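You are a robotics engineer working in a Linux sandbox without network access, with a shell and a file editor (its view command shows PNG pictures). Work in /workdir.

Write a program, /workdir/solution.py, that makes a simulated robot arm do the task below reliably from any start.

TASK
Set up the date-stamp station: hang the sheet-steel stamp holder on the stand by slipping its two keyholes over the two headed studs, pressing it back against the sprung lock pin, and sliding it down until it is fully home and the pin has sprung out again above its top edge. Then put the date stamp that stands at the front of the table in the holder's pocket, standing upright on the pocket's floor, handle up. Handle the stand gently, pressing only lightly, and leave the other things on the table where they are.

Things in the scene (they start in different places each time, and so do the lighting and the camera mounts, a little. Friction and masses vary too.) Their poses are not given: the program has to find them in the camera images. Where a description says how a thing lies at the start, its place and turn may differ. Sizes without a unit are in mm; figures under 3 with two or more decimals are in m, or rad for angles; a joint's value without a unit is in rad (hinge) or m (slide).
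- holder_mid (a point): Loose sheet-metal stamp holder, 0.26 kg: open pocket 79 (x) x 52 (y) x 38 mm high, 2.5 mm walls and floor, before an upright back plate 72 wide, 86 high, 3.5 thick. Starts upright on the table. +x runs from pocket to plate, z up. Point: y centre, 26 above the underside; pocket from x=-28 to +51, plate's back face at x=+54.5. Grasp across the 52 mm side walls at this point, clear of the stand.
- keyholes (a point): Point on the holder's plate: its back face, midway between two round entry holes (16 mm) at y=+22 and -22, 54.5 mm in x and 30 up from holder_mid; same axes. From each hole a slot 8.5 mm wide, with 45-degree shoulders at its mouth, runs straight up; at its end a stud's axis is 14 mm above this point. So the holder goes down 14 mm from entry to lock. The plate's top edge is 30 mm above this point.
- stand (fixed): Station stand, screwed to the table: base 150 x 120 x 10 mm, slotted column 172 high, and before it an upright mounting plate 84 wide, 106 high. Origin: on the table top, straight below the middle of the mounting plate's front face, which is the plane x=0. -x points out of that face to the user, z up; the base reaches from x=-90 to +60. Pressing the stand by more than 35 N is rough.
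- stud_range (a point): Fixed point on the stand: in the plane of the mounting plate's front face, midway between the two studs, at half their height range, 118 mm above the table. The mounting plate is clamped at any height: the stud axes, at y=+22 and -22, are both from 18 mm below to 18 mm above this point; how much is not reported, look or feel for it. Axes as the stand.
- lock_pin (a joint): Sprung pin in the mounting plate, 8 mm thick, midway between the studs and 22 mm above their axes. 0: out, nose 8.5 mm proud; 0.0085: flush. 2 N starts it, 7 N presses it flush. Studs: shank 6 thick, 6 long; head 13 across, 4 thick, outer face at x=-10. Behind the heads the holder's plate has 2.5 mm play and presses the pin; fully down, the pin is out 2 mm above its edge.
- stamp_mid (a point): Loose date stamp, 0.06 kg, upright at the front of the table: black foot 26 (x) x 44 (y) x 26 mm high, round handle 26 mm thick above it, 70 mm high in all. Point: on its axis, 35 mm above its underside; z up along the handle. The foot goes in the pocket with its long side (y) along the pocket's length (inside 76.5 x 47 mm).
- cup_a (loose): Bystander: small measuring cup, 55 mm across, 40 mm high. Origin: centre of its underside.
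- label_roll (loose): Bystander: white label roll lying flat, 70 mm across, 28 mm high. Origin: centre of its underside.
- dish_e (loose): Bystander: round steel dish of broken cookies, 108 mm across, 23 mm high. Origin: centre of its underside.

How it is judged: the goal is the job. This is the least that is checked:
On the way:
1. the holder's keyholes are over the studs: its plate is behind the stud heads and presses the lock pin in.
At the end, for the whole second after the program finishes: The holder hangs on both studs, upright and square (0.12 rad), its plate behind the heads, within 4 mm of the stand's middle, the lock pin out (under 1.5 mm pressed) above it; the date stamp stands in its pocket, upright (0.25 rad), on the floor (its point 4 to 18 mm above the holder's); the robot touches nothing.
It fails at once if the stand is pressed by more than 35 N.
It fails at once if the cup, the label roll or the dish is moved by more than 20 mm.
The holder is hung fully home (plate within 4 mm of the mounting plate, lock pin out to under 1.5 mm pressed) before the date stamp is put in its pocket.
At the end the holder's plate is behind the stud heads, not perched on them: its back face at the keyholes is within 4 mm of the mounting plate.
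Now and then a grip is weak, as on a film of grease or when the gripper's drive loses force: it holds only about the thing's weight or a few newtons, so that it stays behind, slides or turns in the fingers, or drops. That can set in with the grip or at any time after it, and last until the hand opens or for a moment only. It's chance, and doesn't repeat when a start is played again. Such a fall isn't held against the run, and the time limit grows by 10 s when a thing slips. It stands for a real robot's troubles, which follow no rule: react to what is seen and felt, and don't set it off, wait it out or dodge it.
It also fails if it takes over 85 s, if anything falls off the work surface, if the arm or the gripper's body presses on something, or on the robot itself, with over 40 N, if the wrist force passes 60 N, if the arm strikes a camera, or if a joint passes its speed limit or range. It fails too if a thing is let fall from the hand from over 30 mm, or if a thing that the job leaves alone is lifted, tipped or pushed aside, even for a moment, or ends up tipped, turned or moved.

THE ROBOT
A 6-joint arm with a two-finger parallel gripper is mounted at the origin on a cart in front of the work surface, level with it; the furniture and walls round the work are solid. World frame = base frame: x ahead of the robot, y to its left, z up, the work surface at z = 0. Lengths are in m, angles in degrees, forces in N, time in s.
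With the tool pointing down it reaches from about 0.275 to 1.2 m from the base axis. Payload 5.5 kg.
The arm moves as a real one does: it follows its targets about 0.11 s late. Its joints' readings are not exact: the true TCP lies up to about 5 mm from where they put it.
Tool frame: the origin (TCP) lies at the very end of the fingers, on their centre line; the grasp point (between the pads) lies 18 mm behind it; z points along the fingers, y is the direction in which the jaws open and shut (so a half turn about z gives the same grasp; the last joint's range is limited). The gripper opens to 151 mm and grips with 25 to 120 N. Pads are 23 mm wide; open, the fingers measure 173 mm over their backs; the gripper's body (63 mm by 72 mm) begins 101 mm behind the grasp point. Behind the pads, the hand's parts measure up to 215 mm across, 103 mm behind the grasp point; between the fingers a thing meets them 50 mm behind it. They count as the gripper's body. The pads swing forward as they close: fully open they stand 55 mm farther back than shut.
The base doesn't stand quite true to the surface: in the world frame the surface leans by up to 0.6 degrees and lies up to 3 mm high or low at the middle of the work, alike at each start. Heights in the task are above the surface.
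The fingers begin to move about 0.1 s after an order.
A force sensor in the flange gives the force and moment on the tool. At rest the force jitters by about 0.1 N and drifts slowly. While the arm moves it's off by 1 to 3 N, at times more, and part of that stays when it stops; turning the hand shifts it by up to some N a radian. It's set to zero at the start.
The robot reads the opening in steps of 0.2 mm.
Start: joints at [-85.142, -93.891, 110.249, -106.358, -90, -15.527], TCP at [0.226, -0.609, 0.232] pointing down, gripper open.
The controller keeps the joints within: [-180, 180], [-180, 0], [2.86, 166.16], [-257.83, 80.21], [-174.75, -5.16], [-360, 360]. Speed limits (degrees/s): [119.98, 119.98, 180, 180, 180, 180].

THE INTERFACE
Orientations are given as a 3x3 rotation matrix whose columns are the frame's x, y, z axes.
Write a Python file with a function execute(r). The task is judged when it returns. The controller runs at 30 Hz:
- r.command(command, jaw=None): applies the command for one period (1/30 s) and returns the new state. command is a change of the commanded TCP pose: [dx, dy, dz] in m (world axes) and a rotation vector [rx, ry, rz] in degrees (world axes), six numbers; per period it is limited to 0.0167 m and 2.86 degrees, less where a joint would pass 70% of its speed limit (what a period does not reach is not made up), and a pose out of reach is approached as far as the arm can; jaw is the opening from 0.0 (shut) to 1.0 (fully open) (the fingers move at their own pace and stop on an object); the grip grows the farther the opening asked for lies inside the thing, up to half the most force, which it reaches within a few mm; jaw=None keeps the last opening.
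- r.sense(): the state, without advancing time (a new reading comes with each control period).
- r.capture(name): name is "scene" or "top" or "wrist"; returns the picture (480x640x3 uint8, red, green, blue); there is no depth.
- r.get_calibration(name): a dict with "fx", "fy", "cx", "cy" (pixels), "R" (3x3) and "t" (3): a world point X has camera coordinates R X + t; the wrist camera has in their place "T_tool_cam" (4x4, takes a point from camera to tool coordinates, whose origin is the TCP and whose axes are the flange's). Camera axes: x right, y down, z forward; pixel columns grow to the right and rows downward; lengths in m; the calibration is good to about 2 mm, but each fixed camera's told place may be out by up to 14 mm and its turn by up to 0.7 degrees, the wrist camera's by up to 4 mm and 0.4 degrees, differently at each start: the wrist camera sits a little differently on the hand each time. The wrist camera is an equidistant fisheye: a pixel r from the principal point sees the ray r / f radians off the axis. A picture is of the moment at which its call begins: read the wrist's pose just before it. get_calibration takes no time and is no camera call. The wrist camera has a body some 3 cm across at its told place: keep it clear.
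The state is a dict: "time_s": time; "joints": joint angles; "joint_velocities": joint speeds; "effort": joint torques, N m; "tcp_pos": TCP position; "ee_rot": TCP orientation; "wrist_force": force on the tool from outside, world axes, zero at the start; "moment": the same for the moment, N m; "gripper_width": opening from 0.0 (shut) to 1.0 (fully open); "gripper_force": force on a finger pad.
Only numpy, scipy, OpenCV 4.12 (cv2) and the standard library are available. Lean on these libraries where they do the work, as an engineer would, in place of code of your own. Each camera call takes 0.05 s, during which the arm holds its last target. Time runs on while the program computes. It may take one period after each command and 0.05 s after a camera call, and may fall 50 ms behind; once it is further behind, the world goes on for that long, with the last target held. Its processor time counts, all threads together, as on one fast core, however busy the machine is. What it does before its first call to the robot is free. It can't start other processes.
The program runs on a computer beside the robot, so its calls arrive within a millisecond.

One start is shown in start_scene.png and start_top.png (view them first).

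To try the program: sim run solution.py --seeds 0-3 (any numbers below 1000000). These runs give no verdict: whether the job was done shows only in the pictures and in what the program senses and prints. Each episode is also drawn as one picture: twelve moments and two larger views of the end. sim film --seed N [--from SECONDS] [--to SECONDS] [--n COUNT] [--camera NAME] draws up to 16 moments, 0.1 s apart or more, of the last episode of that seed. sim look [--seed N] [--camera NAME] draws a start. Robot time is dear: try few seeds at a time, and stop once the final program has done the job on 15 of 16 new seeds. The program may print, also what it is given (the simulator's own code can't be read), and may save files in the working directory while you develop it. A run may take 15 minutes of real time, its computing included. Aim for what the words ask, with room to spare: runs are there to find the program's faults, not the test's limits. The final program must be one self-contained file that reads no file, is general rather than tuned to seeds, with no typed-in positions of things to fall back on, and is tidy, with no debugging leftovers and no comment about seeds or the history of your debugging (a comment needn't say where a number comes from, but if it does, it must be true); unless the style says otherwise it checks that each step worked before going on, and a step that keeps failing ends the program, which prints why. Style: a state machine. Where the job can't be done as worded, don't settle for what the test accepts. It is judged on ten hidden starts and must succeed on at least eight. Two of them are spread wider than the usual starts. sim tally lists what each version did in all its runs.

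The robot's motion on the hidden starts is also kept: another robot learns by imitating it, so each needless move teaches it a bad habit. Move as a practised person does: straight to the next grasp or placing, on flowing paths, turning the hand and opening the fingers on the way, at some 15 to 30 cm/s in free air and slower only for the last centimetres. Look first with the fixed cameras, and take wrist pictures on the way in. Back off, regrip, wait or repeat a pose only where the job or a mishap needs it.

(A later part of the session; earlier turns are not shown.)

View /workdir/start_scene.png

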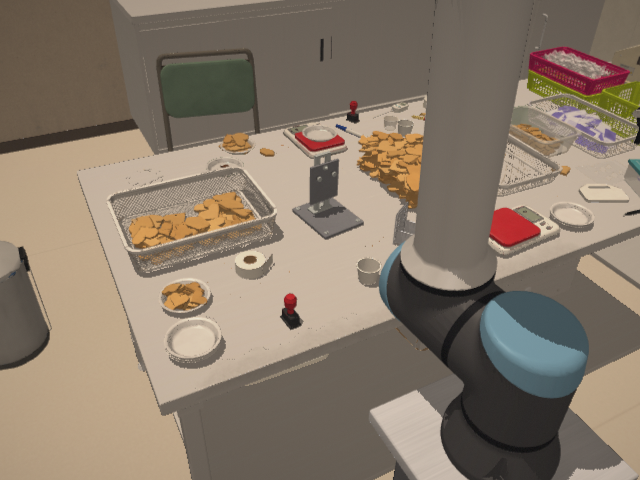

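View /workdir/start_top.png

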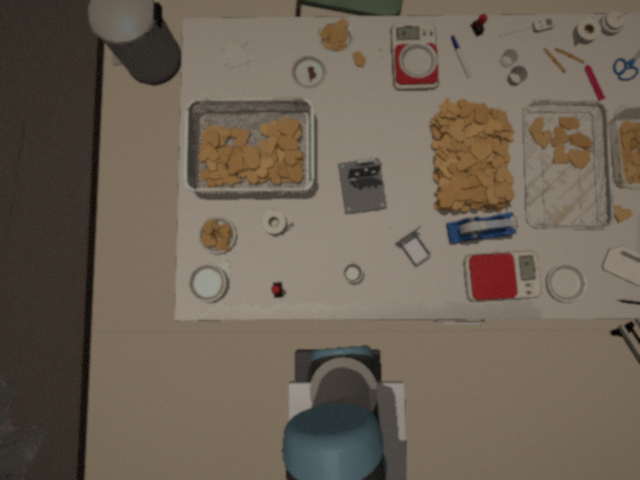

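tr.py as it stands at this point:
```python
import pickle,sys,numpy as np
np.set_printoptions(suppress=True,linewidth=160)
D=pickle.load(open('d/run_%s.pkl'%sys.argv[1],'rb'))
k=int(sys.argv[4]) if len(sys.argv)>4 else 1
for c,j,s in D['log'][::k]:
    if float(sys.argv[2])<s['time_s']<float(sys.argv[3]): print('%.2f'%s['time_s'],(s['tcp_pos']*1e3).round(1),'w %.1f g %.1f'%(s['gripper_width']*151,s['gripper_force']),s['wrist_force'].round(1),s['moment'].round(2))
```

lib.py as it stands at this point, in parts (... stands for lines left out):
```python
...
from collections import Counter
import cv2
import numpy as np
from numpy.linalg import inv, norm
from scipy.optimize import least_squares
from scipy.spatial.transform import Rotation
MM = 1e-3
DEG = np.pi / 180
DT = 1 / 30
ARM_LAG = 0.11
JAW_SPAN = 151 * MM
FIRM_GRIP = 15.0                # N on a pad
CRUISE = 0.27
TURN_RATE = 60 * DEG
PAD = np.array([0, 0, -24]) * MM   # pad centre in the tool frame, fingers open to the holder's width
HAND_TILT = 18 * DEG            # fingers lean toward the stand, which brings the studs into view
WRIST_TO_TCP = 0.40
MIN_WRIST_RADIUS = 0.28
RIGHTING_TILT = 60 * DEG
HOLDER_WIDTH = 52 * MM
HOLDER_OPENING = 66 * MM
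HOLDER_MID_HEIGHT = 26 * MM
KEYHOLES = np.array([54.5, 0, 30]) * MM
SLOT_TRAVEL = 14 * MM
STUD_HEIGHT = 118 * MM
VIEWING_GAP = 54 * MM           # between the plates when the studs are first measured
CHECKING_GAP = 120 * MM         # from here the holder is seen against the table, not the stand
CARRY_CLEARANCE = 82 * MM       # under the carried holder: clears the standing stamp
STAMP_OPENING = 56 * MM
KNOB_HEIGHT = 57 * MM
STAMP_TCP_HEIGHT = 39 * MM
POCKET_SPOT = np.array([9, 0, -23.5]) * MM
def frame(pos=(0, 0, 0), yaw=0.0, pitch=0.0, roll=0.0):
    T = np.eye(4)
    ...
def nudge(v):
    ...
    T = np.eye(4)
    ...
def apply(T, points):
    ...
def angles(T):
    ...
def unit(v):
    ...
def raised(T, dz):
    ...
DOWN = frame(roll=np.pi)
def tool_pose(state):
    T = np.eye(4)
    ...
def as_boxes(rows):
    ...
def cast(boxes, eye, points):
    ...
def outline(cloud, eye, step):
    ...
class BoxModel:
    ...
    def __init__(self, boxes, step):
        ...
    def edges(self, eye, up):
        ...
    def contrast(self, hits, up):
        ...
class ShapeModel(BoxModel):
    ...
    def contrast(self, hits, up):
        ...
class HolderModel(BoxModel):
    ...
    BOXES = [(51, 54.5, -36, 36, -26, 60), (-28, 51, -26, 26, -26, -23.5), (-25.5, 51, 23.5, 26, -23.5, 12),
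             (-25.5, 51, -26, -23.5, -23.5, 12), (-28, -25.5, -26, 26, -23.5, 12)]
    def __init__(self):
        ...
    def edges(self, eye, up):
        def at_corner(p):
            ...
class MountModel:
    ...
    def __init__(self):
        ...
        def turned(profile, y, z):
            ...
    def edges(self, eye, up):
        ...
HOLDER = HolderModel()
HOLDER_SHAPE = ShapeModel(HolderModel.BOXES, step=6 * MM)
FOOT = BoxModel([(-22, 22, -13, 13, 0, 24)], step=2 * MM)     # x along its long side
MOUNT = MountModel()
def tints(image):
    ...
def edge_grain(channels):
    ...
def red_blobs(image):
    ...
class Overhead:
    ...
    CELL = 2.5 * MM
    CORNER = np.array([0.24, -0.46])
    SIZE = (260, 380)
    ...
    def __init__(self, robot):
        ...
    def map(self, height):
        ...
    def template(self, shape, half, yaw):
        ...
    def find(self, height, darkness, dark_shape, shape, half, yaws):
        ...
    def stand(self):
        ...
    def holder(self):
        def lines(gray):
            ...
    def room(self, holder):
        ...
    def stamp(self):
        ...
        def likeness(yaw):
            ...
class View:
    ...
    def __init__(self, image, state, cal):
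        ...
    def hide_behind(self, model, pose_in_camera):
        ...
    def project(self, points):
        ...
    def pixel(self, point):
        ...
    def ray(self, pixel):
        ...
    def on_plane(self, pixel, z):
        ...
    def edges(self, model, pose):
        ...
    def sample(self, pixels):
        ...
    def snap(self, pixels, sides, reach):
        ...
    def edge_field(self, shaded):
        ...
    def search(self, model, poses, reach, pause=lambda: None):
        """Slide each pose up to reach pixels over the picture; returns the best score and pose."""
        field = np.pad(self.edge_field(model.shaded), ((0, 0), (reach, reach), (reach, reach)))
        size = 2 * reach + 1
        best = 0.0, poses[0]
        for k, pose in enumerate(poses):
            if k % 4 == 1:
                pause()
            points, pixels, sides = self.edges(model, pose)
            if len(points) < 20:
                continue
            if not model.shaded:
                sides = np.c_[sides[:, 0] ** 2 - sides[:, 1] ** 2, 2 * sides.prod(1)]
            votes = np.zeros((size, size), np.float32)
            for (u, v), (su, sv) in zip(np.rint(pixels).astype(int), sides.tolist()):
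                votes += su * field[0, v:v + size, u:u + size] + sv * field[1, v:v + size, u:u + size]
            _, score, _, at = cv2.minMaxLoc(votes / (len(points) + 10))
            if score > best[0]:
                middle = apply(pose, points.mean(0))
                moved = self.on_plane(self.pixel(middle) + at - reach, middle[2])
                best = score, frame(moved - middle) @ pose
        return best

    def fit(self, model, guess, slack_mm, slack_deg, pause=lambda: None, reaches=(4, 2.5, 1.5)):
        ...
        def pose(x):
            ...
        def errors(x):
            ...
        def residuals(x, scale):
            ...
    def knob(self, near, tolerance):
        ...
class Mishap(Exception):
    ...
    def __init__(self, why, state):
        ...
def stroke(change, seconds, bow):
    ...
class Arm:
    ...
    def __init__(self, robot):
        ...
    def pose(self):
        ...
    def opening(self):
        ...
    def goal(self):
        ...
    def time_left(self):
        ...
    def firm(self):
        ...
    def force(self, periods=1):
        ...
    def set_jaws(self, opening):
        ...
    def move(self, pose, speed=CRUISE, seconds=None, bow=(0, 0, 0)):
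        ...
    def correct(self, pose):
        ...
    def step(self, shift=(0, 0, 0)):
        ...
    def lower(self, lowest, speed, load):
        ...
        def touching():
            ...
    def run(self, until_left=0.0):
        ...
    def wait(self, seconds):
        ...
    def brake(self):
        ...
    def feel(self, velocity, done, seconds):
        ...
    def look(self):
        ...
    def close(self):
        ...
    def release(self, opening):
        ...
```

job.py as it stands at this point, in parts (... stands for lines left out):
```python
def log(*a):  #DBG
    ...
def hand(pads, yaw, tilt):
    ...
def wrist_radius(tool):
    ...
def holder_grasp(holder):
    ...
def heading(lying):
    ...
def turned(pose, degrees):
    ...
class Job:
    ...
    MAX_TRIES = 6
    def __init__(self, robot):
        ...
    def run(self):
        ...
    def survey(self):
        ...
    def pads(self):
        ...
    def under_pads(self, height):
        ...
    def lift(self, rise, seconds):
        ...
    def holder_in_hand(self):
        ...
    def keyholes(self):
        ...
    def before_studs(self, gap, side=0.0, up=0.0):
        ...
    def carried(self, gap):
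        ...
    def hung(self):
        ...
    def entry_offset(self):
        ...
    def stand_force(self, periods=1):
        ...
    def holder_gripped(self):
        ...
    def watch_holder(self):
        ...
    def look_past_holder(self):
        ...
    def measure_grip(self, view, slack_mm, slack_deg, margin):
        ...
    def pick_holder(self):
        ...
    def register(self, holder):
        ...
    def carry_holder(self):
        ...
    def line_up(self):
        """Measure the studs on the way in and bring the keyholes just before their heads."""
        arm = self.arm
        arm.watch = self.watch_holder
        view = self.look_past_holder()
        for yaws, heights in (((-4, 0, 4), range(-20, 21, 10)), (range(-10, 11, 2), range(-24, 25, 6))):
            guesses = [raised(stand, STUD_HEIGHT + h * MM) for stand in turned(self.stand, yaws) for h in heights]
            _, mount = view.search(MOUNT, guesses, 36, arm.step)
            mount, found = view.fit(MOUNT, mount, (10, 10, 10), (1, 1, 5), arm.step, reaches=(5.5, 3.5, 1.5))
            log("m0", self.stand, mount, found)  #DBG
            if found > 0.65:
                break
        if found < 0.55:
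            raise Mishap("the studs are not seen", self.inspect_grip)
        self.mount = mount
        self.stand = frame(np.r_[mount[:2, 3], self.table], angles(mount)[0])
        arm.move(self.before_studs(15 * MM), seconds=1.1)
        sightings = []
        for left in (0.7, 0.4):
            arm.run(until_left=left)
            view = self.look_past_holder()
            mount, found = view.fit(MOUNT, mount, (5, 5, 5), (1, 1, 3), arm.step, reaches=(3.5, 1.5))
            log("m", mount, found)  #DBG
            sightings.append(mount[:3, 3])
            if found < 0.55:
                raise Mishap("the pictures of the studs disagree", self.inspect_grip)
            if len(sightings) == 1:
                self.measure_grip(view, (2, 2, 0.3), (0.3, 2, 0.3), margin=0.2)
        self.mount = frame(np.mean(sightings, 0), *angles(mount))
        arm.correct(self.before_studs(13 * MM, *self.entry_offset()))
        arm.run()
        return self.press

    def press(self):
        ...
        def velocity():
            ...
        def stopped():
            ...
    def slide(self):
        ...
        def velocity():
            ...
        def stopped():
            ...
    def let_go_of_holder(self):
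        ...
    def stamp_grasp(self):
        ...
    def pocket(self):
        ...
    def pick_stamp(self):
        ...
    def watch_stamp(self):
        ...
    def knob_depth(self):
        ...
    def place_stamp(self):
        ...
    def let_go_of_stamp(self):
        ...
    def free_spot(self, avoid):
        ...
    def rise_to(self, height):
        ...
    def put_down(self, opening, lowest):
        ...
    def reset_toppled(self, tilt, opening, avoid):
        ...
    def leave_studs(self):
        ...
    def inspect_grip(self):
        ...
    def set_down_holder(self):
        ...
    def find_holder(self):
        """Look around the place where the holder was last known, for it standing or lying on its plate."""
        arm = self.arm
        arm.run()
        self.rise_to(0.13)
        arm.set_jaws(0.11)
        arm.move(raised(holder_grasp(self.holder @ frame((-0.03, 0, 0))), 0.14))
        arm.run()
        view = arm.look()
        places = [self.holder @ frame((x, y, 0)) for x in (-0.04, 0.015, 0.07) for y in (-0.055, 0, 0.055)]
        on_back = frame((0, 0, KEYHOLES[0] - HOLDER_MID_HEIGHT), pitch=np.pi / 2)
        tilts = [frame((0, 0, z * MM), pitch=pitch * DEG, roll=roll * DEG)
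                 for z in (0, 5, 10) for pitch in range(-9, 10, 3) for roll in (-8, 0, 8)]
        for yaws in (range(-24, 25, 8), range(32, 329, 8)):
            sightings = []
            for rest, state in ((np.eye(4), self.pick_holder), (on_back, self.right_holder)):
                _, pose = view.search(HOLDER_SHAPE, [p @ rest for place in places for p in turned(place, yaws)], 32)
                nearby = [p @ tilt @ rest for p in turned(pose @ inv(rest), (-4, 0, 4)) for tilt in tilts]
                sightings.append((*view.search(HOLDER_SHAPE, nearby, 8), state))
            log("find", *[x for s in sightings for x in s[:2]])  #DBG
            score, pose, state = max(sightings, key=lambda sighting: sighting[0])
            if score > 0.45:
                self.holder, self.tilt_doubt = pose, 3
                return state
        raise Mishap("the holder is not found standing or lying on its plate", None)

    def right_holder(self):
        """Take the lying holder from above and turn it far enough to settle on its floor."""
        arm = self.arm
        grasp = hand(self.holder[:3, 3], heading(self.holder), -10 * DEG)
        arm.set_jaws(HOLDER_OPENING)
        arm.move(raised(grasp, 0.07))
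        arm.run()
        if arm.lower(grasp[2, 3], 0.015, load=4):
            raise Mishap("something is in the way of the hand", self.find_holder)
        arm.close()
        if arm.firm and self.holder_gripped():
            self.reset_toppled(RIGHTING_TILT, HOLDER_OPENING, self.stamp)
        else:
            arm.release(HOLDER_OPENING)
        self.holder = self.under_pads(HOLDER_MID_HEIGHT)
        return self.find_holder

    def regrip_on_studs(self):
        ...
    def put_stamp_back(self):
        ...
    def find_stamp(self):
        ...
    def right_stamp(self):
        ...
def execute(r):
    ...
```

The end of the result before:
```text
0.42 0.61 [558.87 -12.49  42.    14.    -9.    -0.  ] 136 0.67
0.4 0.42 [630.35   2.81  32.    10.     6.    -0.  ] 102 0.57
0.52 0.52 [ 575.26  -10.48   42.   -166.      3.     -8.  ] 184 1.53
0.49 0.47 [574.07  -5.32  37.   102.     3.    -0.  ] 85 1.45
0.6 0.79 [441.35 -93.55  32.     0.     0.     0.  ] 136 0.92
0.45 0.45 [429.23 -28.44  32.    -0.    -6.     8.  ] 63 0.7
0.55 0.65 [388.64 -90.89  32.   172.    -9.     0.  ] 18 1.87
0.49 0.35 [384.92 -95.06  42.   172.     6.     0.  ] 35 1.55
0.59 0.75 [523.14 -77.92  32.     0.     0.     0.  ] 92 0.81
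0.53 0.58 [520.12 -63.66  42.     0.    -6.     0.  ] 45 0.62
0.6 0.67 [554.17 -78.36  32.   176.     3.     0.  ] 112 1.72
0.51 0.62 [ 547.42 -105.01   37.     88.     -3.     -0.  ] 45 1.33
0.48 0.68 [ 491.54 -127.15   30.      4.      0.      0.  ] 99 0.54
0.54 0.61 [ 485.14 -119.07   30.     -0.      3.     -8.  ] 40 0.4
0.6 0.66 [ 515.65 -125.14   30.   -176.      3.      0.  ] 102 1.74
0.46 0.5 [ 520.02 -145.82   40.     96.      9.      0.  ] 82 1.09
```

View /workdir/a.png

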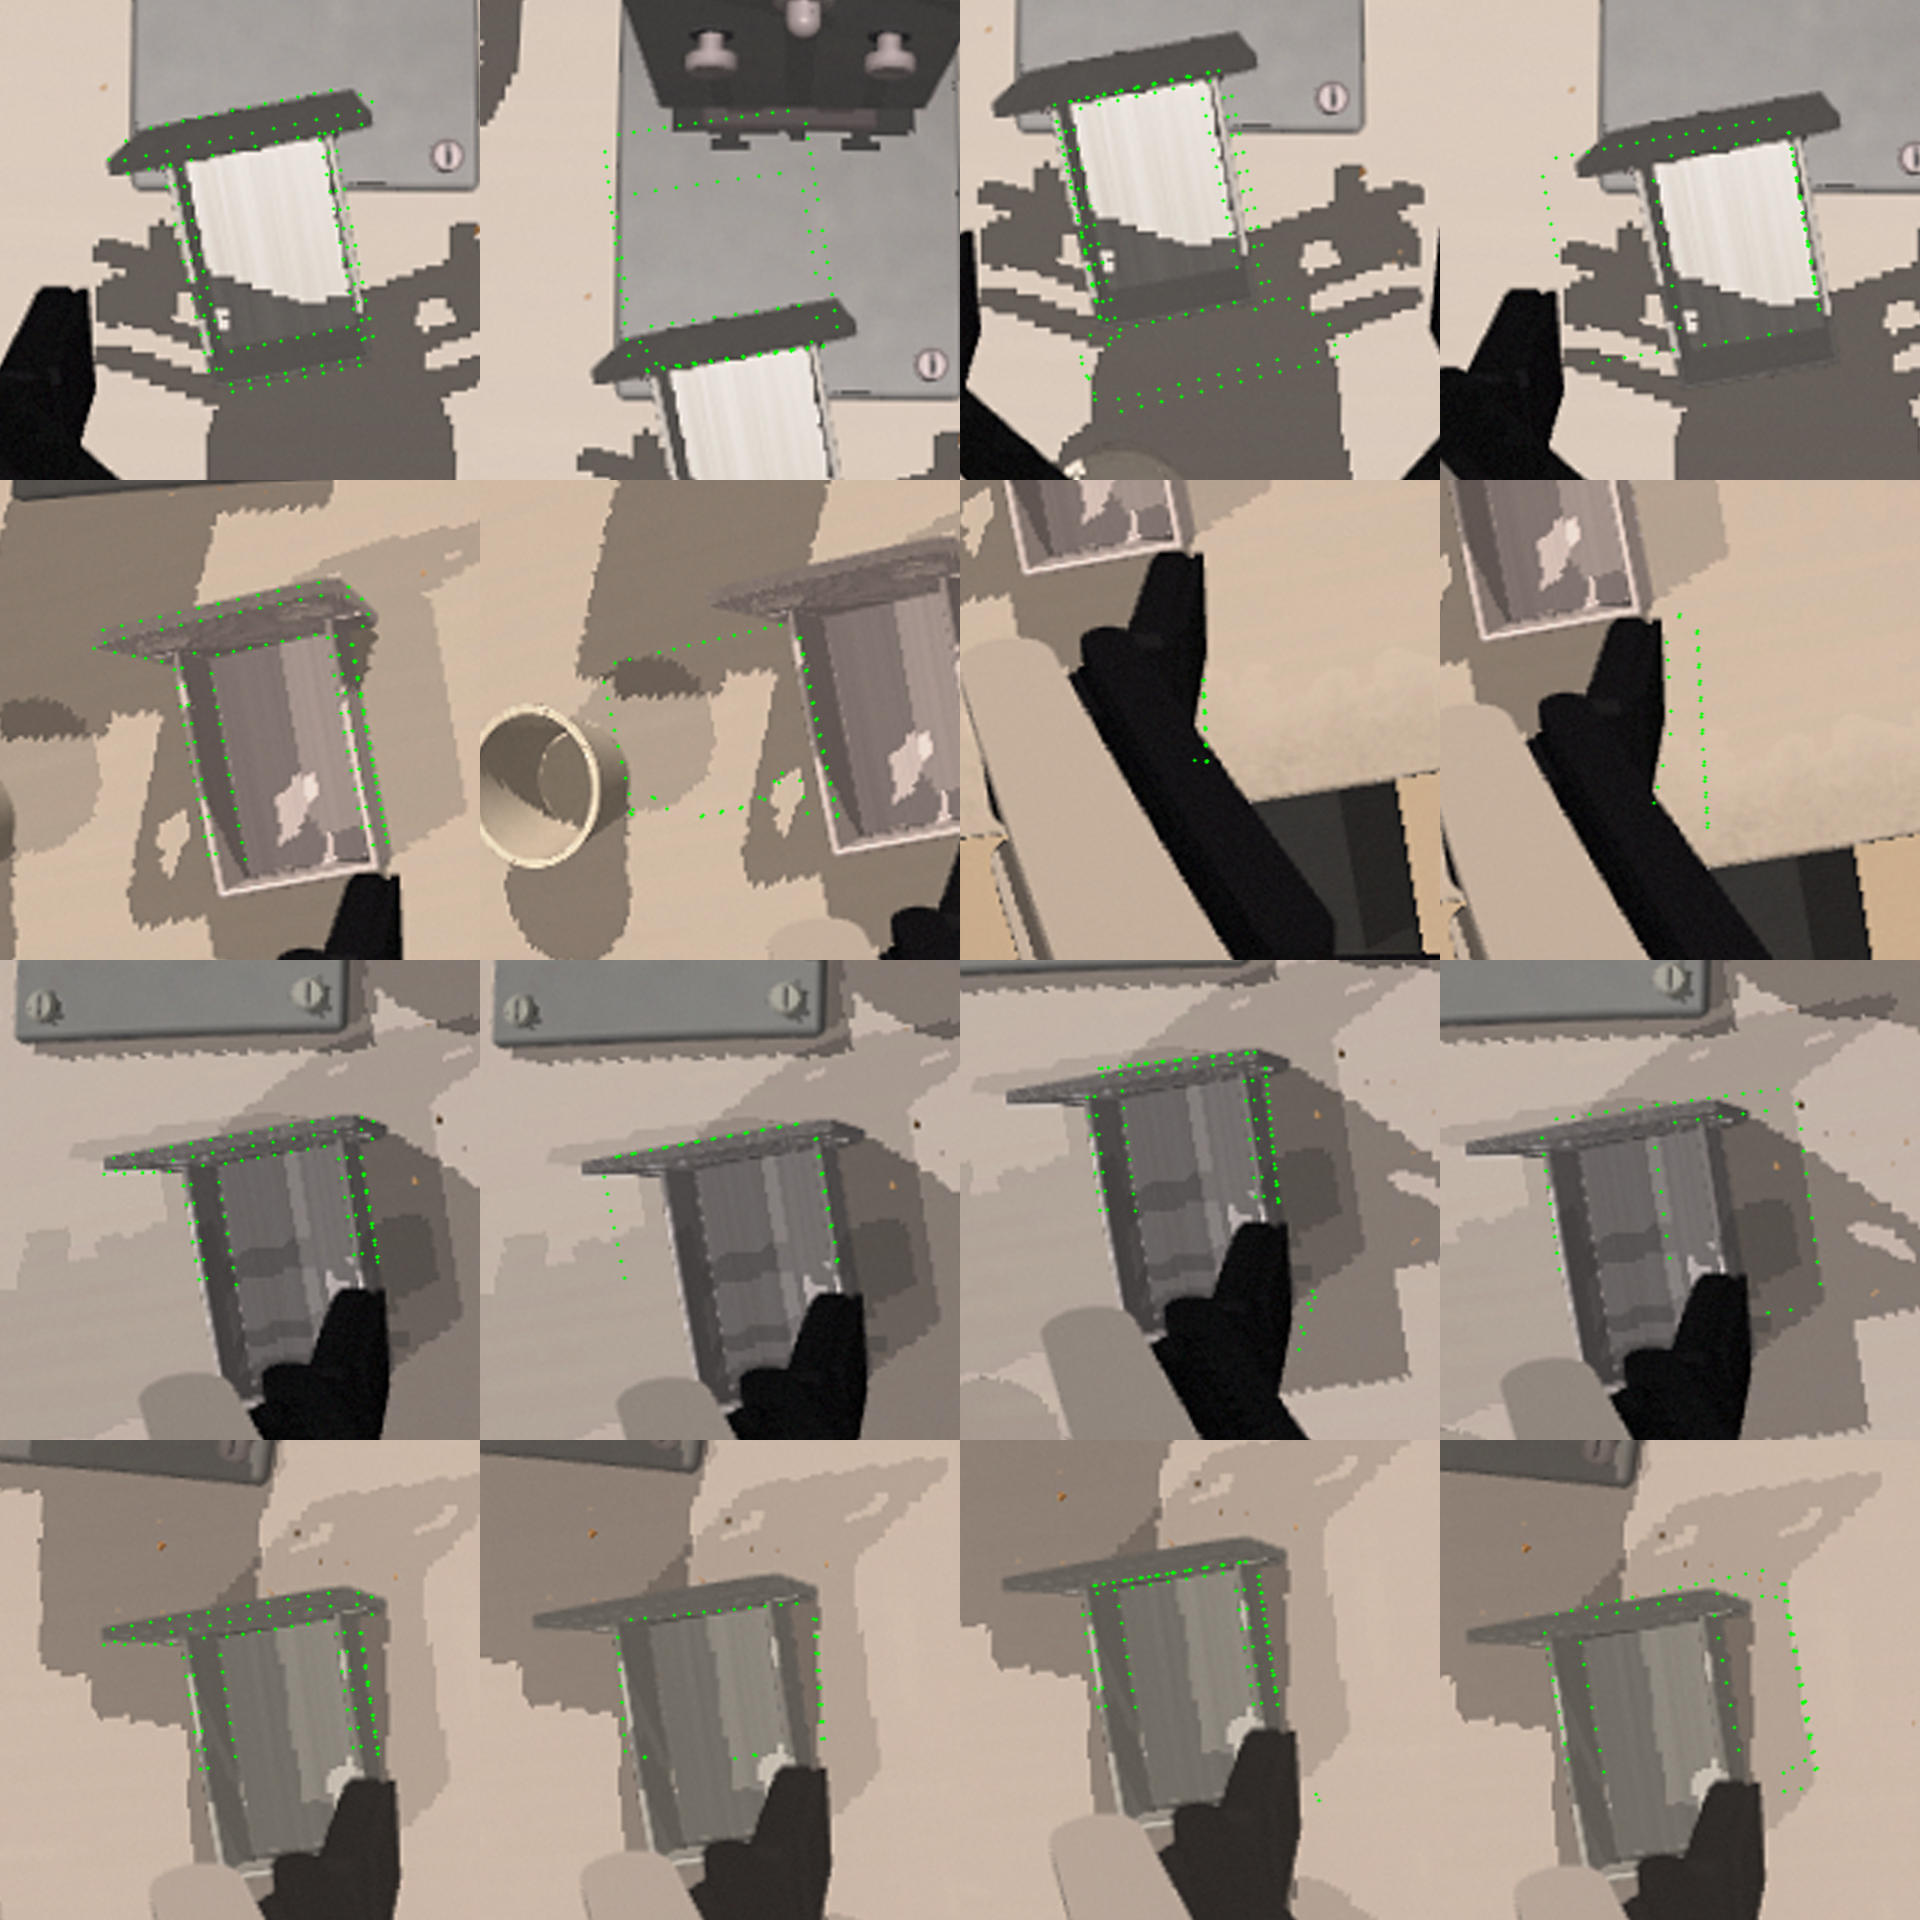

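```bash
cd /workdir && python - <<'E'
l=open('lib.py').read(); j=open('job.py').read()
def rep(s,a,b):
    assert s.count(a)==1,(a,s.count(a)); return s.replace(a,b)
l=rep(l,"votes / (len(points) + 10))","votes / (len(points) + (10 if model.shaded else 30)))")
a=j.index("        for yaws in (range(-24, 25, 8), range(32"); b=j.index("    def right_holder")
j=j[:a]+'''        sightings = []
        for yaws, likelihood in ((range(-32, 33, 8), 1.0), (range(40, 321, 8), 0.92)):
            for rest, state in ((np.eye(4), self.pick_holder), (on_back, self.right_holder)):
                _, pose = view.search(HOLDER_SHAPE, [p @ rest for place in places for p in turned(place, yaws)], 32)
                nearby = [p @ tilt @ rest for p in turned(pose @ inv(rest), (-4, 0, 4)) for tilt in tilts]
                score, pose = view.search(HOLDER_SHAPE, nearby, 8)
                log("find", score, pose @ inv(rest))  #DBG
                sightings.append((likelihood * score, pose, state))
            score, pose, state = max(sightings, key=lambda sighting: sighting[0])
            if score > 0.6:
                break
        if score < 0.4:
            raise Mishap("the holder is not found standing or lying on its plate", None)
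        self.holder, self.tilt_doubt = pose, 3
        return state

'''+j[b:]
j=rep(j,"for pitch in range(-9, 10, 3)","for pitch in range(-12, 13, 3)")
open('lib.py','w').write(l); open('job.py','w').write(j)
E
echo "FAULTS={84352:[('carry_holder',0.9,1.8,9)],85169:[('line_up',.6,0,.3)],69819:[('slide',0.1,2.5,9)],62388:[('press',.7,2.5,9)]}" > f1.py
cat lib.py job.py wrap.py fault.py f1.py > dev.py; sim run dev.py --seeds 0,1,3,123 | grep -v -E '^    (m |m0|stamp|foot|pivot|depth|knob|\[)'
```

```text
seed 0: stopped at 7.32 s: the force at the wrist passed 60 N (7.32 s, 1.04 s of it while the program computed)
  peaks (forces smoothed over 0.04 s; joint_speed as a share of its limit): {'wrist_N': 62.95, 'joint_speed': 0.46}
  printed:
    == 0.0 survey
    == 0.0 pick_holder
    h0 0.56 [491.5, -163.0, 30.0, 23.2, 0.7, 0.5] 0.86
    h1 [492.4, -164.2, 30.3, 23.3, 0.8, -0.1] 0.93
    == 4.89 carry_holder
    grip [0.9, -1.4, 0.1, 0.4, 0.1, 0.0] 0.93
    FAULT 5.8083 ('carry_holder', 0.9, 1.8, 9)
    carry_holder: the grip on the holder gave way; going on with inspect_grip.
    == 5.94 inspect_grip
    == 6.04 set_down_holder
    d/run_84352.pkl
seed 1: ran (25.67 s, 1.47 s of it while the program computed)
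  peaks (forces smoothed over 0.04 s; joint_speed as a share of its limit): {'wrist_N': 11.79, 'joint_speed': 0.38}
  printed:
    == 0.0 survey
    == 0.0 pick_holder
    h0 0.76 [465.1, -141.1, 30.3, 6.6, 0.6, -0.3] 0.98
    h1 [465.0, -141.9, 29.4, 6.8, 0.8, -0.7] 0.96
    == 4.4 carry_holder
    grip [1.3, 2.2, 0.6, -0.7, -0.0, 0.2] 0.97
    == 5.72 line_up
    FAULT 6.45 ('line_up', 0.6, 0, 0.3)
    line_up: the grip on the holder gave way; going on with inspect_grip.
    == 6.58 inspect_grip
    == 6.68 set_down_holder
    == 6.68 find_holder
    find 0.62 [554.7, -40.1, 39.4, 20.7, 0.0, 0.0]
    find 0.41 [634.3, -0.2, 34.4, 16.7, -6.0, 8.0]
    == 7.62 pick_holder
    h0 0.77 [554.1, -39.8, 40.2, 19.7, 0.6, -0.5] 0.96
    h1 [553.7, -39.9, 39.9, 19.5, 0.6, -0.7] 0.92
    == 10.28 carry_holder
    grip [1.5, 2.3, -0.8, -0.9, -0.7, 0.2] 0.94
    == 11.0 line_up
    grip [-0.0, -0.0, -0.1, -0.0, 0.0, 0.0] 0.95
    == 12.48 press
    pressed [0.28, 0.04, -0.35] [-13.17, -0.12, 1.51]
    == 13.78 slide
    slid [-0.16, -0.23, -14.52] [-0.41, 0.8, 3.64]
    == 15.92 let_go_of_holder
    hung [-1.8, -0.0, -13.5, -0.1, -2.2, -0.4] 0.7 2.18
    == 16.6 pick_stamp
    == 19.78 place_stamp
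    floor 1.0 -0.0 [-1.55, -0.14, 6.6]
    == 23.35 let_go_of_stamp
    Done: the holder is locked on the stand and the stamp stands in its pocket.
    d/run_85169.pkl
seed 3: ran (33.79 s, 2.46 s of it while the program computed)
  peaks (forces smoothed over 0.04 s; joint_speed as a share of its limit): {'wrist_N': 10.74, 'joint_speed': 0.38}
  printed:
    == 0.0 survey
    == 0.0 pick_holder
    h0 0.88 [399.7, -172.6, 31.7, -6.3, 0.6, -0.4] 0.94
    h1 [399.8, -172.8, 32.5, -6.1, 0.5, -0.3] 0.95
    == 4.27 carry_holder
    grip [0.5, -0.3, -2.0, 0.1, 2.5, 0.0] 0.96
    == 5.95 line_up
    grip [0.0, -0.0, -0.0, -0.0, 0.0, -0.1] 0.98
    == 7.43 press
    pressed [0.08, 0.05, -0.36] [-12.48, -0.02, 2.07]
    == 8.7 slide
    FAULT 8.8 ('slide', 0.1, 2.5, 9)
    slid [-0.62, 0.0, -17.18] [-0.7, 0.03, 0.24]
    == 11.33 let_go_of_holder
    hung [0.2, 1.2, -19.4, -0.4, -2.1, -2.3] 0.19 3.27
    let_go_of_holder: the holder is not seen on the stand; going on with regrip_on_studs.
    == 11.88 regrip_on_studs
    on studs [4.3, -5.5, -6.8, -0.4, 0.3, -0.1] 0.33
    == 11.98 find_holder
    find 0.61 [623.3, -22.4, 32.5, -1.8, -0.0, -8.0]
    find 0.48 [617.3, -15.1, 32.5, 2.2, 6.0, 0.0]
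    == 12.9 pick_holder
    h0 0.49 [622.3, -21.4, 39.1, -0.6, -0.3, -9.2] 0.6
    h1 [622.6, -19.6, 42.1, -0.7, 0.6, -7.3] 0.44
    pick_holder: the pictures of the holder disagree; going on with find_holder.
    == 14.66 find_holder
    find 0.67 [622.3, -21.9, 42.4, -1.8, 0.0, -0.0]
    find 0.49 [619.0, -36.7, 32.5, 1.3, 6.5, -16.0]
    == 15.69 pick_holder
    h0 0.55 [622.4, -23.3, 40.4, -0.4, 0.4, 0.2] 0.79
    h1 [622.4, -23.6, 41.5, -0.6, 0.2, -0.8] 0.73
    == 18.31 carry_holder
    grip [0.4, -0.0, -0.7, 0.1, 0.3, 0.6] 0.93
    == 18.89 line_up
    grip [-0.0, -0.1, -0.1, -0.0, 0.0, -0.1] 0.88
    == 20.38 press
    pressed [0.09, 0.05, -0.34] [-11.23, -0.53, 1.79]
    == 21.64 slide
    slid [-0.34, -0.32, -14.31] [0.09, 0.16, 3.91]
    == 23.71 let_go_of_holder
    hung [-2.1, -0.4, -13.5, 0.1, -2.1, -0.2] 0.69 2.94
    == 24.39 pick_stamp
    == 27.78 place_stamp
    floor 1.0 6.08 [-1.35, 0.28, 6.81]
    == 31.48 let_go_of_stamp
    Done: the holder is locked on the stand and the stamp stands in its pocket.
    d/run_69819.pkl
seed 123: ran (51.84 s, 4.14 s of it while the program computed)
  peaks (forces smoothed over 0.04 s; joint_speed as a share of its limit): {'wrist_N': 13.49, 'joint_speed': 0.55}
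  printed:
    == 0.0 survey
    == 0.0 pick_holder
    h0 0.83 [523.3, -77.3, 30.7, -0.3, 0.6, -0.4] 0.96
    h1 [523.8, -77.6, 30.8, -0.2, 0.2, -0.7] 0.81
    == 4.96 carry_holder
    grip [0.1, 0.3, 0.0, 0.0, 0.3, 0.2] 0.88
    == 6.01 line_up
    grip [-0.0, 0.1, 0.1, -0.1, -0.1, 0.0] 0.7
    == 7.49 press
    FAULT 8.1917 ('press', 0.7, 2.5, 9)
    press: the grip on the holder gave way; going on with inspect_grip.
    == 8.32 inspect_grip
    == 9.02 set_down_holder
    == 13.49 find_holder
    find 0.36 [450.9, -299.5, 40.8, -8.9, -6.0, -0.0]
    find 0.6 [457.7, -239.2, 30.8, -8.9, 0.0, 0.0]
    find 0.48 [555.6, -316.1, 40.8, -84.9, -9.0, 8.0]
    find 0.59 [488.7, -244.9, 30.8, 171.1, 6.0, 0.0]
    == 14.59 right_holder
    == 30.06 find_holder
    find 0.63 [462.3, -256.6, 35.8, 65.0, 3.0, 0.0]
    find 0.43 [452.2, -253.3, 30.8, 61.0, 6.0, 0.0]
    == 32.09 pick_holder
    h0 0.56 [460.9, -258.5, 33.9, 63.3, 4.5, -0.2] 0.79
    h1 [462.9, -255.2, 30.6, 63.6, 0.8, 0.0] 0.92
    == 34.46 carry_holder
    grip [-0.1, 0.0, -1.2, 0.2, 2.7, -0.1] 0.94
    == 36.48 line_up
    grip [-0.0, 0.0, 0.1, -0.1, -0.0, 0.2] 0.73
    == 37.96 press
    pressed [-0.15, 0.05, -0.35] [-12.09, -0.29, 2.85]
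    == 39.19 slide
    slid [-0.62, -0.32, -15.0] [-0.81, 0.12, 3.55]
    == 41.49 let_go_of_holder
    hung [-1.5, 0.2, -12.9, -0.0, -1.0, -0.5] 0.64 1.96
    == 42.18 pick_stamp
    == 45.46 place_stamp
    floor 1.0 5.8 [-2.26, 0.57, 8.03]
    == 49.52 let_go_of_stamp
    Done: the holder is locked on the stand and the stamp stands in its pocket.
    d/run_62388.pkl
seed 0 drawn, picture: /workdir/pics/film_36_0.png
seed 1 drawn, picture: /workdir/pics/film_36_1.png
seed 3 drawn, picture: /workdir/pics/film_36_3.png
seed 123 drawn, picture: /workdir/pics/film_36_123.png
4 run
```

```bash
cd /workdir && python tr.py 84352 5.7 7.4 2; echo; python tr.py 69819 27.6 31.6 4; echo; python tr.py 62388 45.3 49.6 4; sim film --seed 0 --from 5.8 --to 7.3 --n 12 --camera wrist
```

```text
5.74 [ 502.  -154.4   90. ] w 50.5 g 63.3 [-10.   -9.1  -3.8] [-1.04  1.61 -0.01]
5.81 [ 504.4 -147.1   91.4] w 50.5 g 63.4 [-9.9 -8.8 -4.8] [-1.03  1.71  0.  ]
5.88 [ 507.8 -136.9   91.6] w 50.5 g 63.4 [-10.   -9.2  -5. ] [-0.98  1.75 -0.01]
5.94 [ 512.  -124.    91.5] w 51.8 g 11.6 [-9.1 -7.7 -5.1] [-0.88  1.78  0.01]
6.01 [ 517.  -109.3   91.6] w 52.0 g 6.9 [-8.9 -4.2 -4.7] [-0.37  1.61  0.1 ]
6.08 [520.8 -96.9  91.4] w 52.0 g 6.9 [-8.8 -1.1 -5.6] [0.21 1.56 0.25]
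6.14 [522.6 -90.7  91.4] w 52.0 g 3.0 [-9.4 -3.3 -4.8] [-0.02  1.47  0.19]
6.21 [523.2 -89.4  91.6] w 52.0 g 6.4 [-7.7 -2.  -5.2] [0.96 1.31 0.69]
6.28 [522.9 -90.2  91.9] w 52.2 g 6.0 [-9.5 -8.  -5.9] [-1.6   1.53 -0.39]
6.34 [522.1 -92.4  92.7] w 52.2 g 4.4 [-9.3 -2.7 -4.8] [0.59 1.59 0.38]
6.41 [521.1 -95.4  93.7] w 52.2 g 3.2 [-9.2 -4.  -5.5] [-0.07  1.53  0.08]
6.47 [520.  -98.4  94.8] w 52.2 g 2.2 [-9.4 -4.7 -5.5] [-0.19  1.57  0.09]
6.54 [ 517.9 -100.8   95.4] w 52.4 g 1.1 [-9.4 -6.4 -4.8] [-0.56  1.43  0.02]
6.61 [ 514.5 -102.2   95.7] w 52.4 g 0.0 [-8.7 -6.  -2.3] [-0.5   1.09 -0.  ]
6.67 [ 509.5 -102.6   95.1] w 52.4 g 0.0 [-9.1 -5.7 -2. ] [-0.41  1.24  0.03]
6.74 [ 504.3 -102.8   94.4] w 51.3 g 0.0 [-10.   -5.6  -2.2] [-0.39  1.37  0.05]
6.81 [ 500.3 -102.8   93.9] w 49.3 g 0.0 [-10.   -5.8  -2.8] [-0.36  1.43  0.06]
6.88 [ 498.1 -102.8   93.6] w 47.4 g 0.0 [-9.9 -5.2 -2.3] [-0.35  1.39  0.06]
6.94 [ 497.4 -102.9   93.5] w 45.4 g 0.0 [-9.5 -5.2 -2.2] [-0.35  1.32  0.06]
7.01 [ 497.3 -102.9   93.2] w 43.4 g 0.0 [-9.4 -5.5 -1.9] [-0.36  1.28  0.04]
7.08 [ 497.4 -103.    92. ] w 41.4 g 0.0 [-9.4 -5.2 -1.5] [-0.35  1.26  0.05]
7.14 [ 497.6 -103.    89.6] w 39.4 g 0.0 [-9.5 -5.  -1. ] [-0.36  1.27  0.04]
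7.21 [ 498.  -103.    85.9] w 37.4 g 9.1 [-14.7  -5.9  13.8] [-0.82  1.06 -0.08]
7.28 [ 500.2 -104.7   84.1] w 35.6 g 27.6 [-21.2  -5.3  52.7] [-0.17 -0.72  0.09]

27.68 [377.2 265.6  45.5] w 25.7 g 2.2 [-2.6  0.7  0.8] [-0.09  0.09 -0.01]
27.81 [377.7 265.8  46. ] w 22.8 g 60.1 [-2.2  0.3  5.8] [0.06 0.12 0.01]
27.99 [377.2 265.6  46.4] w 22.6 g 60.3 [-1.9 -0.1 -2.2] [-0.    0.01 -0.01]
28.12 [376.8 265.5  54.6] w 22.6 g 60.3 [-1.6 -0.3 -3.2] [0.01 0.02 0.  ]
28.26 [377.2 265.6  74.8] w 22.6 g 60.4 [-2.  -0.1 -2.6] [ 0.   -0.01 -0.  ]
28.39 [378.4 265.1  97.3] w 22.6 g 60.4 [-2.3  0.5  0.4] [ 0.09  0.08 -0.  ]
28.52 [383.2 260.  110.9] w 22.6 g 60.1 [-2.4  2.1 -0.8] [ 0.15  0.14 -0.  ]
28.66 [394.8 246.8 117.1] w 25.7 g 5.4 [-3.3  0.7 -1.7] [ 0.18  0.15 -0.  ]
28.79 [413.8 225.7 123.5] w 21.9 g 62.4 [-1.8  1.   0.1] [ 0.1   0.07 -0.  ]
28.93 [436.9 200.  130.6] w 21.9 g 62.4 [-2.8  0.3 -1.8] [ 0.02 -0.    0.01]
29.06 [460.6 173.6 137.1] w 21.9 g 62.4 [-1.6  0.1 -1.4] [ 0.   -0.01  0.  ]
29.19 [484.4 147.  142.7] w 21.9 g 62.4 [-3.1  0.4 -1.9] [ 0.01 -0.    0.  ]
29.32 [508.2 120.5 147.5] w 21.9 g 62.4 [-1.6  0.1  0.4] [ 0.02  0.01 -0.01]
29.46 [531.9  94.  151.5] w 21.9 g 62.5 [-2.5  0.8 -0.4] [ 0.02 -0.01 -0.01]
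29.59 [555.7  67.5 154.7] w 21.9 g 62.5 [-2.4  0.1 -1. ] [ 0.02 -0.02 -0.  ]
29.73 [579.4  41.  157. ] w 21.9 g 62.5 [-2.3  0.7 -1. ] [-0.   -0.03 -0.01]
29.86 [601.9  15.8 158.4] w 21.9 g 62.5 [-0.8 -0.9 -1.5] [-0.1  -0.13 -0.  ]
30.04 [621.1  -5.8 158.9] w 21.9 g 62.5 [-2.1  1.2 -0.7] [ 0.07  0.05 -0.  ]
30.18 [629.6 -15.2 157.9] w 21.9 g 62.5 [-1.3 -0.6  0. ] [-0.12 -0.15  0.  ]
30.31 [632.9 -18.9 152. ] w 21.9 g 62.5 [-2.3 -0.8 -0.2] [-0.06 -0.08 -0.01]
30.44 [633.3 -19.3 140.3] w 21.9 g 62.5 [-1.3 -0.5 -0.4] [-0.   -0.02  0.  ]
30.57 [633.1 -19.2 126. ] w 21.9 g 62.5 [-1.4 -0.7 -1. ] [ 0.01 -0.02 -0.01]
30.71 [633.  -19.2 114.1] w 21.9 g 62.5 [-1.4  0.1 -0.8] [ 0.01 -0.03 -0.  ]
30.84 [632.9 -19.2 108.1] w 21.9 g 62.5 [-1.9  0.2 -1. ] [ 0.02 -0.02 -0.02]
30.98 [633.  -19.2 106.9] w 21.9 g 62.5 [-2.   0.2 -0.5] [ 0.01 -0.03  0.01]
31.11 [633.1 -19.2 106.3] w 21.9 g 62.5 [-1.7  0.3 -0.6] [ 0.02 -0.02 -0.  ]
31.24 [633.1 -19.2 105.1] w 21.9 g 62.5 [-1.9  0.3 -0.6] [ 0.01 -0.01 -0.01]
31.38 [633.1 -19.2 103.9] w 21.9 g 62.5 [-1.8  0.3 -0.9] [ 0.01 -0.03  0.  ]
31.51 [633.4 -19.3 103.2] w 21.9 g 63.5 [-3.1  0.5  5.1] [0.1  0.39 0.  ]

45.42 [382.1 201.6  44.2] w 22.8 g 59.8 [-1.  -5.7  7.3] [ 0.07  0.34 -0.09]
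45.61 [382.  201.6  44.3] w 22.8 g 59.9 [ 0.4 -5.1  3.3] [ 0.18 -0.31 -0.12]
45.74 [381.2 201.5  47.2] w 22.8 g 60.2 [-0.8 -5.1 -2.5] [ 0.08 -0.01 -0.11]
45.88 [381.3 201.5  61.8] w 22.8 g 60.2 [-0.1 -5.2 -3.5] [ 0.07 -0.02 -0.11]
46.01 [382.  201.4  85. ] w 22.8 g 60.2 [ 0.1 -4.9 -0.5] [ 0.11  0.01 -0.11]
46.14 [384.8 199.4 103.4] w 22.8 g 60.0 [-0.3 -4.9  0.6] [ 0.16  0.02 -0.11]
46.27 [393.7 191.3 111.1] w 25.7 g 6.1 [-1.5 -4.6 -1.1] [ 0.23  0.16 -0.11]
46.41 [411.2 175.4 115. ] w 21.9 g 62.4 [-1.9 -5.3 -1.6] [ 0.2   0.11 -0.11]
46.54 [435.6 153.5 119.4] w 21.9 g 62.4 [ 0.1 -5.3 -1.1] [ 0.11  0.01 -0.11]
46.67 [462.3 129.5 123.7] w 21.9 g 62.4 [-1.8 -4.6  0.6] [ 0.07 -0.02 -0.1 ]
46.81 [489.2 105.2 127.4] w 21.9 g 62.4 [-1.4 -4.7  0.7] [ 0.06 -0.04 -0.08]
46.94 [516.1  81.  130.7] w 21.9 g 62.5 [-1.4 -2.8 -2. ] [ 0.07 -0.05 -0.08]
47.08 [542.9  56.7 133.3] w 21.9 g 62.5 [-2.6 -5.  -1.8] [ 0.08 -0.05 -0.07]
47.21 [569.8  32.5 135.5] w 21.9 g 62.5 [-2.8 -2.7  0.1] [ 0.07 -0.06 -0.06]
47.34 [596.7   8.3 137.1] w 21.9 g 62.5 [-1.6 -3.7 -0.6] [ 0.05 -0.06 -0.06]
47.48 [622.8 -15.3 138.2] w 21.9 g 62.5 [-1.9 -3.8 -2.3] [-0.02 -0.13 -0.06]
47.66 [648.1 -38.3 138.6] w 21.9 g 62.5 [-2.7 -1.  -0.7] [ 0.11 -0.02 -0.05]
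47.79 [658.2 -47.4 138.2] w 21.9 g 62.5 [-1.2 -2.8 -0.8] [-0.07 -0.18 -0.07]
47.92 [663.5 -52.1 134.1] w 21.9 g 62.5 [-1.9 -2.9 -0.4] [-0.03 -0.16 -0.04]
48.06 [664.3 -52.8 124.4] w 21.9 g 62.5 [-0.9 -2.1  0.2] [ 0.04 -0.07 -0.04]
48.19 [664.2 -52.8 111.1] w 21.9 g 62.5 [-1.8 -1.9 -0.6] [ 0.04 -0.05 -0.04]
48.33 [664.  -52.7  99. ] w 21.9 g 62.5 [-2.6 -2.2 -1.3] [ 0.05 -0.05 -0.03]
48.46 [664.  -52.7  91.9] w 21.9 g 62.5 [-1.8 -2.  -1.4] [ 0.04 -0.05 -0.03]
48.59 [664.  -52.7  89.9] w 21.9 g 62.5 [-1.9 -2.3 -1.3] [ 0.06 -0.06 -0.04]
48.73 [664.2 -52.8  89.5] w 21.9 g 62.5 [-2.  -2.1 -0.9] [ 0.05 -0.05 -0.05]
48.86 [664.2 -52.8  88.4] w 21.9 g 62.5 [-2.4 -2.  -0.5] [ 0.05 -0.06 -0.05]
48.99 [664.1 -52.8  87.2] w 21.9 g 62.5 [-1.9 -2.3 -0.7] [ 0.05 -0.06 -0.03]
49.12 [664.2 -52.8  86. ] w 21.9 g 62.5 [-1.9 -2.3 -0.5] [ 0.04 -0.07 -0.04]
49.26 [664.2 -52.8  84.8] w 21.9 g 62.5 [-1.8 -2.2 -0.7] [ 0.06 -0.07 -0.03]
49.39 [664.1 -52.8  83.6] w 21.9 g 62.5 [-1.8 -2.1 -0.4] [ 0.03 -0.06 -0.04]
49.52 [664.3 -52.8  82.6] w 21.9 g 63.4 [-4.1 -1.6  7.1] [ 0.22  0.7  -0.04]
picture: /workdir/pics/part_4_0.png
```

```bash
cd /workdir && python tr.py 89508 4.5 5.9 1; python tr.py 69819 28.5 28.85; python tr.py 62388 46.1 46.45
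```

View /workdir/pics/part_4_0.png

```text
4.52 [474.7 -98.6   8. ] w 51.8 g 11.1 [-6.6  0.7 12.9] [-0.87  0.88 -0.22]
4.55 [475.1 -99.    8.4] w 50.7 g 64.3 [-1.2  2.   4.6] [ 0.05  0.69 -0.09]
4.58 [475.  -98.9   8.4] w 50.7 g 64.2 [0.4 1.9 4.2] [ 0.13  0.41 -0.04]
4.62 [475.1 -98.9   8.4] w 50.7 g 64.2 [0.5 1.9 4.6] [ 0.15  0.31 -0.02]
4.65 [475.1 -98.9   8.4] w 50.7 g 64.2 [0.7 1.9 4.3] [ 0.16  0.29 -0.02]
4.68 [475.1 -98.9   8.4] w 50.7 g 64.2 [0.6 1.8 4.1] [ 0.13  0.29 -0.03]
4.72 [475.  -98.9   8.4] w 50.7 g 63.8 [0.4 1.  3. ] [-0.25  0.55 -0.07]
4.75 [474.9 -98.8   8.4] w 50.7 g 63.7 [ 0.1  1.9 -0.6] [ 0.08  0.96 -0.04]
4.78 [474.6 -98.7   8.7] w 51.3 g 32.4 [-0.5  2.2 -1.4] [ 0.18  1.27 -0.03]
4.82 [474.5 -98.6   9.4] w 51.8 g 14.8 [ 0.2  2.5 -1.8] [ 0.18  1.11 -0.02]
4.85 [474.4 -98.5  10.8] w 51.8 g 11.1 [-0.3  2.2 -2. ] [ 0.11  1.13 -0.02]
4.88 [474.4 -98.5  12.8] w 51.8 g 10.3 [ 0.2  1.7 -0.8] [ 0.19  1.06 -0.01]
4.92 [474.5 -98.5  15.1] w 51.8 g 9.6 [-0.5  1.9 -0.7] [0.23 0.99 0.01]
4.95 [474.6 -98.6  17.3] w 51.8 g 9.0 [-0.5  2.3 -0.1] [0.22 0.96 0.01]
4.98 [474.8 -98.7  18.9] w 51.8 g 8.5 [-0.4  2.  -0.4] [0.23 0.91 0.01]
5.02 [474.8 -98.8  19.8] w 51.8 g 8.3 [-0.5  2.6 -0.2] [0.21 0.94 0.02]
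5.05 [474.9 -98.8  20.3] w 51.8 g 8.2 [-0.5  2.4  0.1] [0.25 0.94 0.01]
5.08 [474.9 -98.8  20.3] w 51.8 g 8.3 [-0.3  2.6  0.8] [0.3  0.85 0.04]
5.12 [474.9 -98.8  19.9] w 51.8 g 8.4 [-0.5  2.1  0.9] [0.25 0.82 0.03]
5.15 [474.9 -98.8  19.5] w 51.8 g 8.5 [-0.6  2.   1. ] [0.21 0.85 0.03]
5.18 [474.9 -98.8  19. ] w 51.8 g 8.7 [-0.4  2.   0.8] [0.15 0.85 0.  ]
5.22 [474.8 -98.8  18.4] w 51.8 g 8.8 [-0.7  1.9  0.9] [ 0.12  0.86 -0.01]
5.25 [474.8 -98.8  17.8] w 51.8 g 9.0 [-0.4  2.2  1.4] [ 0.11  0.87 -0.02]
5.28 [474.8 -98.8  17.2] w 51.8 g 9.5 [-0.6  2.   1.5] [ 0.08  0.87 -0.03]
5.32 [474.8 -98.8  16.6] w 51.8 g 9.9 [-0.3  2.3  1. ] [ 0.09  0.87 -0.02]
5.35 [474.8 -98.8  16. ] w 51.8 g 10.0 [-0.7  2.2  1.5] [ 0.08  0.87 -0.03]
5.38 [474.8 -98.8  15.4] w 51.8 g 10.2 [-0.8  2.2  1.1] [ 0.06  0.88 -0.03]
5.42 [474.8 -98.8  14.8] w 51.8 g 10.4 [-1.   2.4  1.7] [ 0.06  0.87 -0.04]
5.45 [474.8 -98.8  14.2] w 51.8 g 10.6 [-0.5  1.8  1.4] [ 0.04  0.87 -0.03]
5.48 [474.8 -98.8  13.6] w 51.8 g 10.7 [-0.8  2.3  1.5] [ 0.03  0.86 -0.04]
5.52 [474.8 -98.8  13. ] w 51.8 g 10.9 [-1.   1.9  1.9] [ 0.03  0.87 -0.02]
5.55 [474.8 -98.8  12.4] w 51.8 g 11.1 [-0.8  1.8  1.6] [ 0.03  0.88 -0.04]
5.58 [474.8 -98.8  11.8] w 51.8 g 11.3 [-1.1  2.4  1.9] [ 0.02  0.87 -0.05]
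5.62 [474.8 -98.8  11.2] w 51.8 g 11.5 [-0.6  1.8  1.8] [ 0.01  0.87 -0.02]
5.65 [474.8 -98.8  10.6] w 51.8 g 11.8 [-0.6  2.1  1.5] [ 0.02  0.88 -0.03]
5.68 [474.8 -98.8  10. ] w 51.8 g 12.0 [-0.3  1.6  1.7] [-0.    0.86 -0.03]
5.72 [474.8 -98.8   9.4] w 51.8 g 12.2 [-0.3  1.6  2. ] [ 0.    0.87 -0.04]
5.75 [474.8 -98.8   8.8] w 51.8 g 12.4 [-0.4  1.5  1.8] [-0.01  0.88 -0.04]
5.78 [474.8 -98.8   8.2] w 51.8 g 12.7 [-0.4  1.9  2.2] [-0.02  0.82 -0.03]
5.82 [474.8 -98.8   8. ] w 51.8 g 11.1 [-0.2  1.4  0.3] [-0.12  0.82 -0.07]
5.85 [474.6 -98.7   8.1] w 51.8 g 10.4 [-0.6  1.6 -0.2] [ 0.07  1.02 -0.04]
5.88 [474.6 -98.7   8.3] w 51.8 g 10.1 [-0.3  1.5  0. ] [ 0.07  1.05 -0.05]
28.52 [383.2 260.  110.9] w 22.6 g 60.1 [-2.4  2.1 -0.8] [ 0.15  0.14 -0.  ]
28.56 [385.4 257.5 112.7] w 22.6 g 60.1 [-2.6  1.5 -1.2] [ 0.17  0.15 -0.  ]
28.59 [388.  254.5 114.3] w 24.6 g 23.3 [-2.7  1.4 -1.5] [ 0.18  0.17 -0.  ]
28.62 [391.2 250.9 115.7] w 25.4 g 8.5 [-2.6  1.2 -1.5] [0.18 0.17 0.01]
28.66 [394.8 246.8 117.1] w 25.7 g 5.4 [-3.3  0.7 -1.7] [ 0.18  0.15 -0.  ]
28.69 [398.9 242.2 118.5] w 23.7 g 33.0 [-3.5  1.7 -1.7] [0.15 0.22 0.  ]
28.73 [403.5 237.1 120. ] w 21.9 g 62.5 [-2.7  1.6 -1.4] [ 0.12  0.14 -0.01]
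28.76 [408.5 231.5 121.7] w 21.9 g 62.4 [-2.2  1.3 -1. ] [0.13 0.1  0.  ]
28.79 [413.8 225.7 123.5] w 21.9 g 62.4 [-1.8  1.   0.1] [ 0.1   0.07 -0.  ]
28.82 [419.4 219.5 125.3] w 21.9 g 62.4 [-3.   1.  -1.7] [ 0.08  0.06 -0.01]
46.11 [383.7 200.3  99.9] w 22.8 g 60.2 [-0.5 -4.8 -1.1] [ 0.17  0.09 -0.12]
46.14 [384.8 199.4 103.4] w 22.8 g 60.0 [-0.3 -4.9  0.6] [ 0.16  0.02 -0.11]
46.17 [386.3 198.  106.3] w 22.8 g 59.9 [-0.5 -5.   0.1] [ 0.21  0.12 -0.1 ]
46.21 [388.3 196.3 108.4] w 24.1 g 31.0 [-2.  -5.3 -1.3] [ 0.22  0.16 -0.12]
46.24 [390.7 194.  109.9] w 25.4 g 9.8 [-2.  -5.2 -0.9] [ 0.22  0.16 -0.09]
46.27 [393.7 191.3 111.1] w 25.7 g 6.1 [-1.5 -4.6 -1.1] [ 0.23  0.16 -0.11]
46.31 [397.3 188.  112.1] w 25.7 g 5.6 [-1.8 -5.  -0.5] [ 0.22  0.15 -0.1 ]
46.34 [401.4 184.3 113. ] w 21.9 g 64.8 [-0.8 -5.3 -2. ] [ 0.2   0.1  -0.11]
46.38 [406.1 180.1 114. ] w 21.9 g 62.4 [-1.5 -5.2 -1. ] [ 0.19  0.14 -0.1 ]
46.41 [411.2 175.4 115. ] w 21.9 g 62.4 [-1.9 -5.3 -1.6] [ 0.2   0.11 -0.11]
46.44 [416.8 170.4 116. ] w 21.9 g 62.4 [-2.3 -4.3 -1.3] [ 0.17  0.09 -0.11]
```

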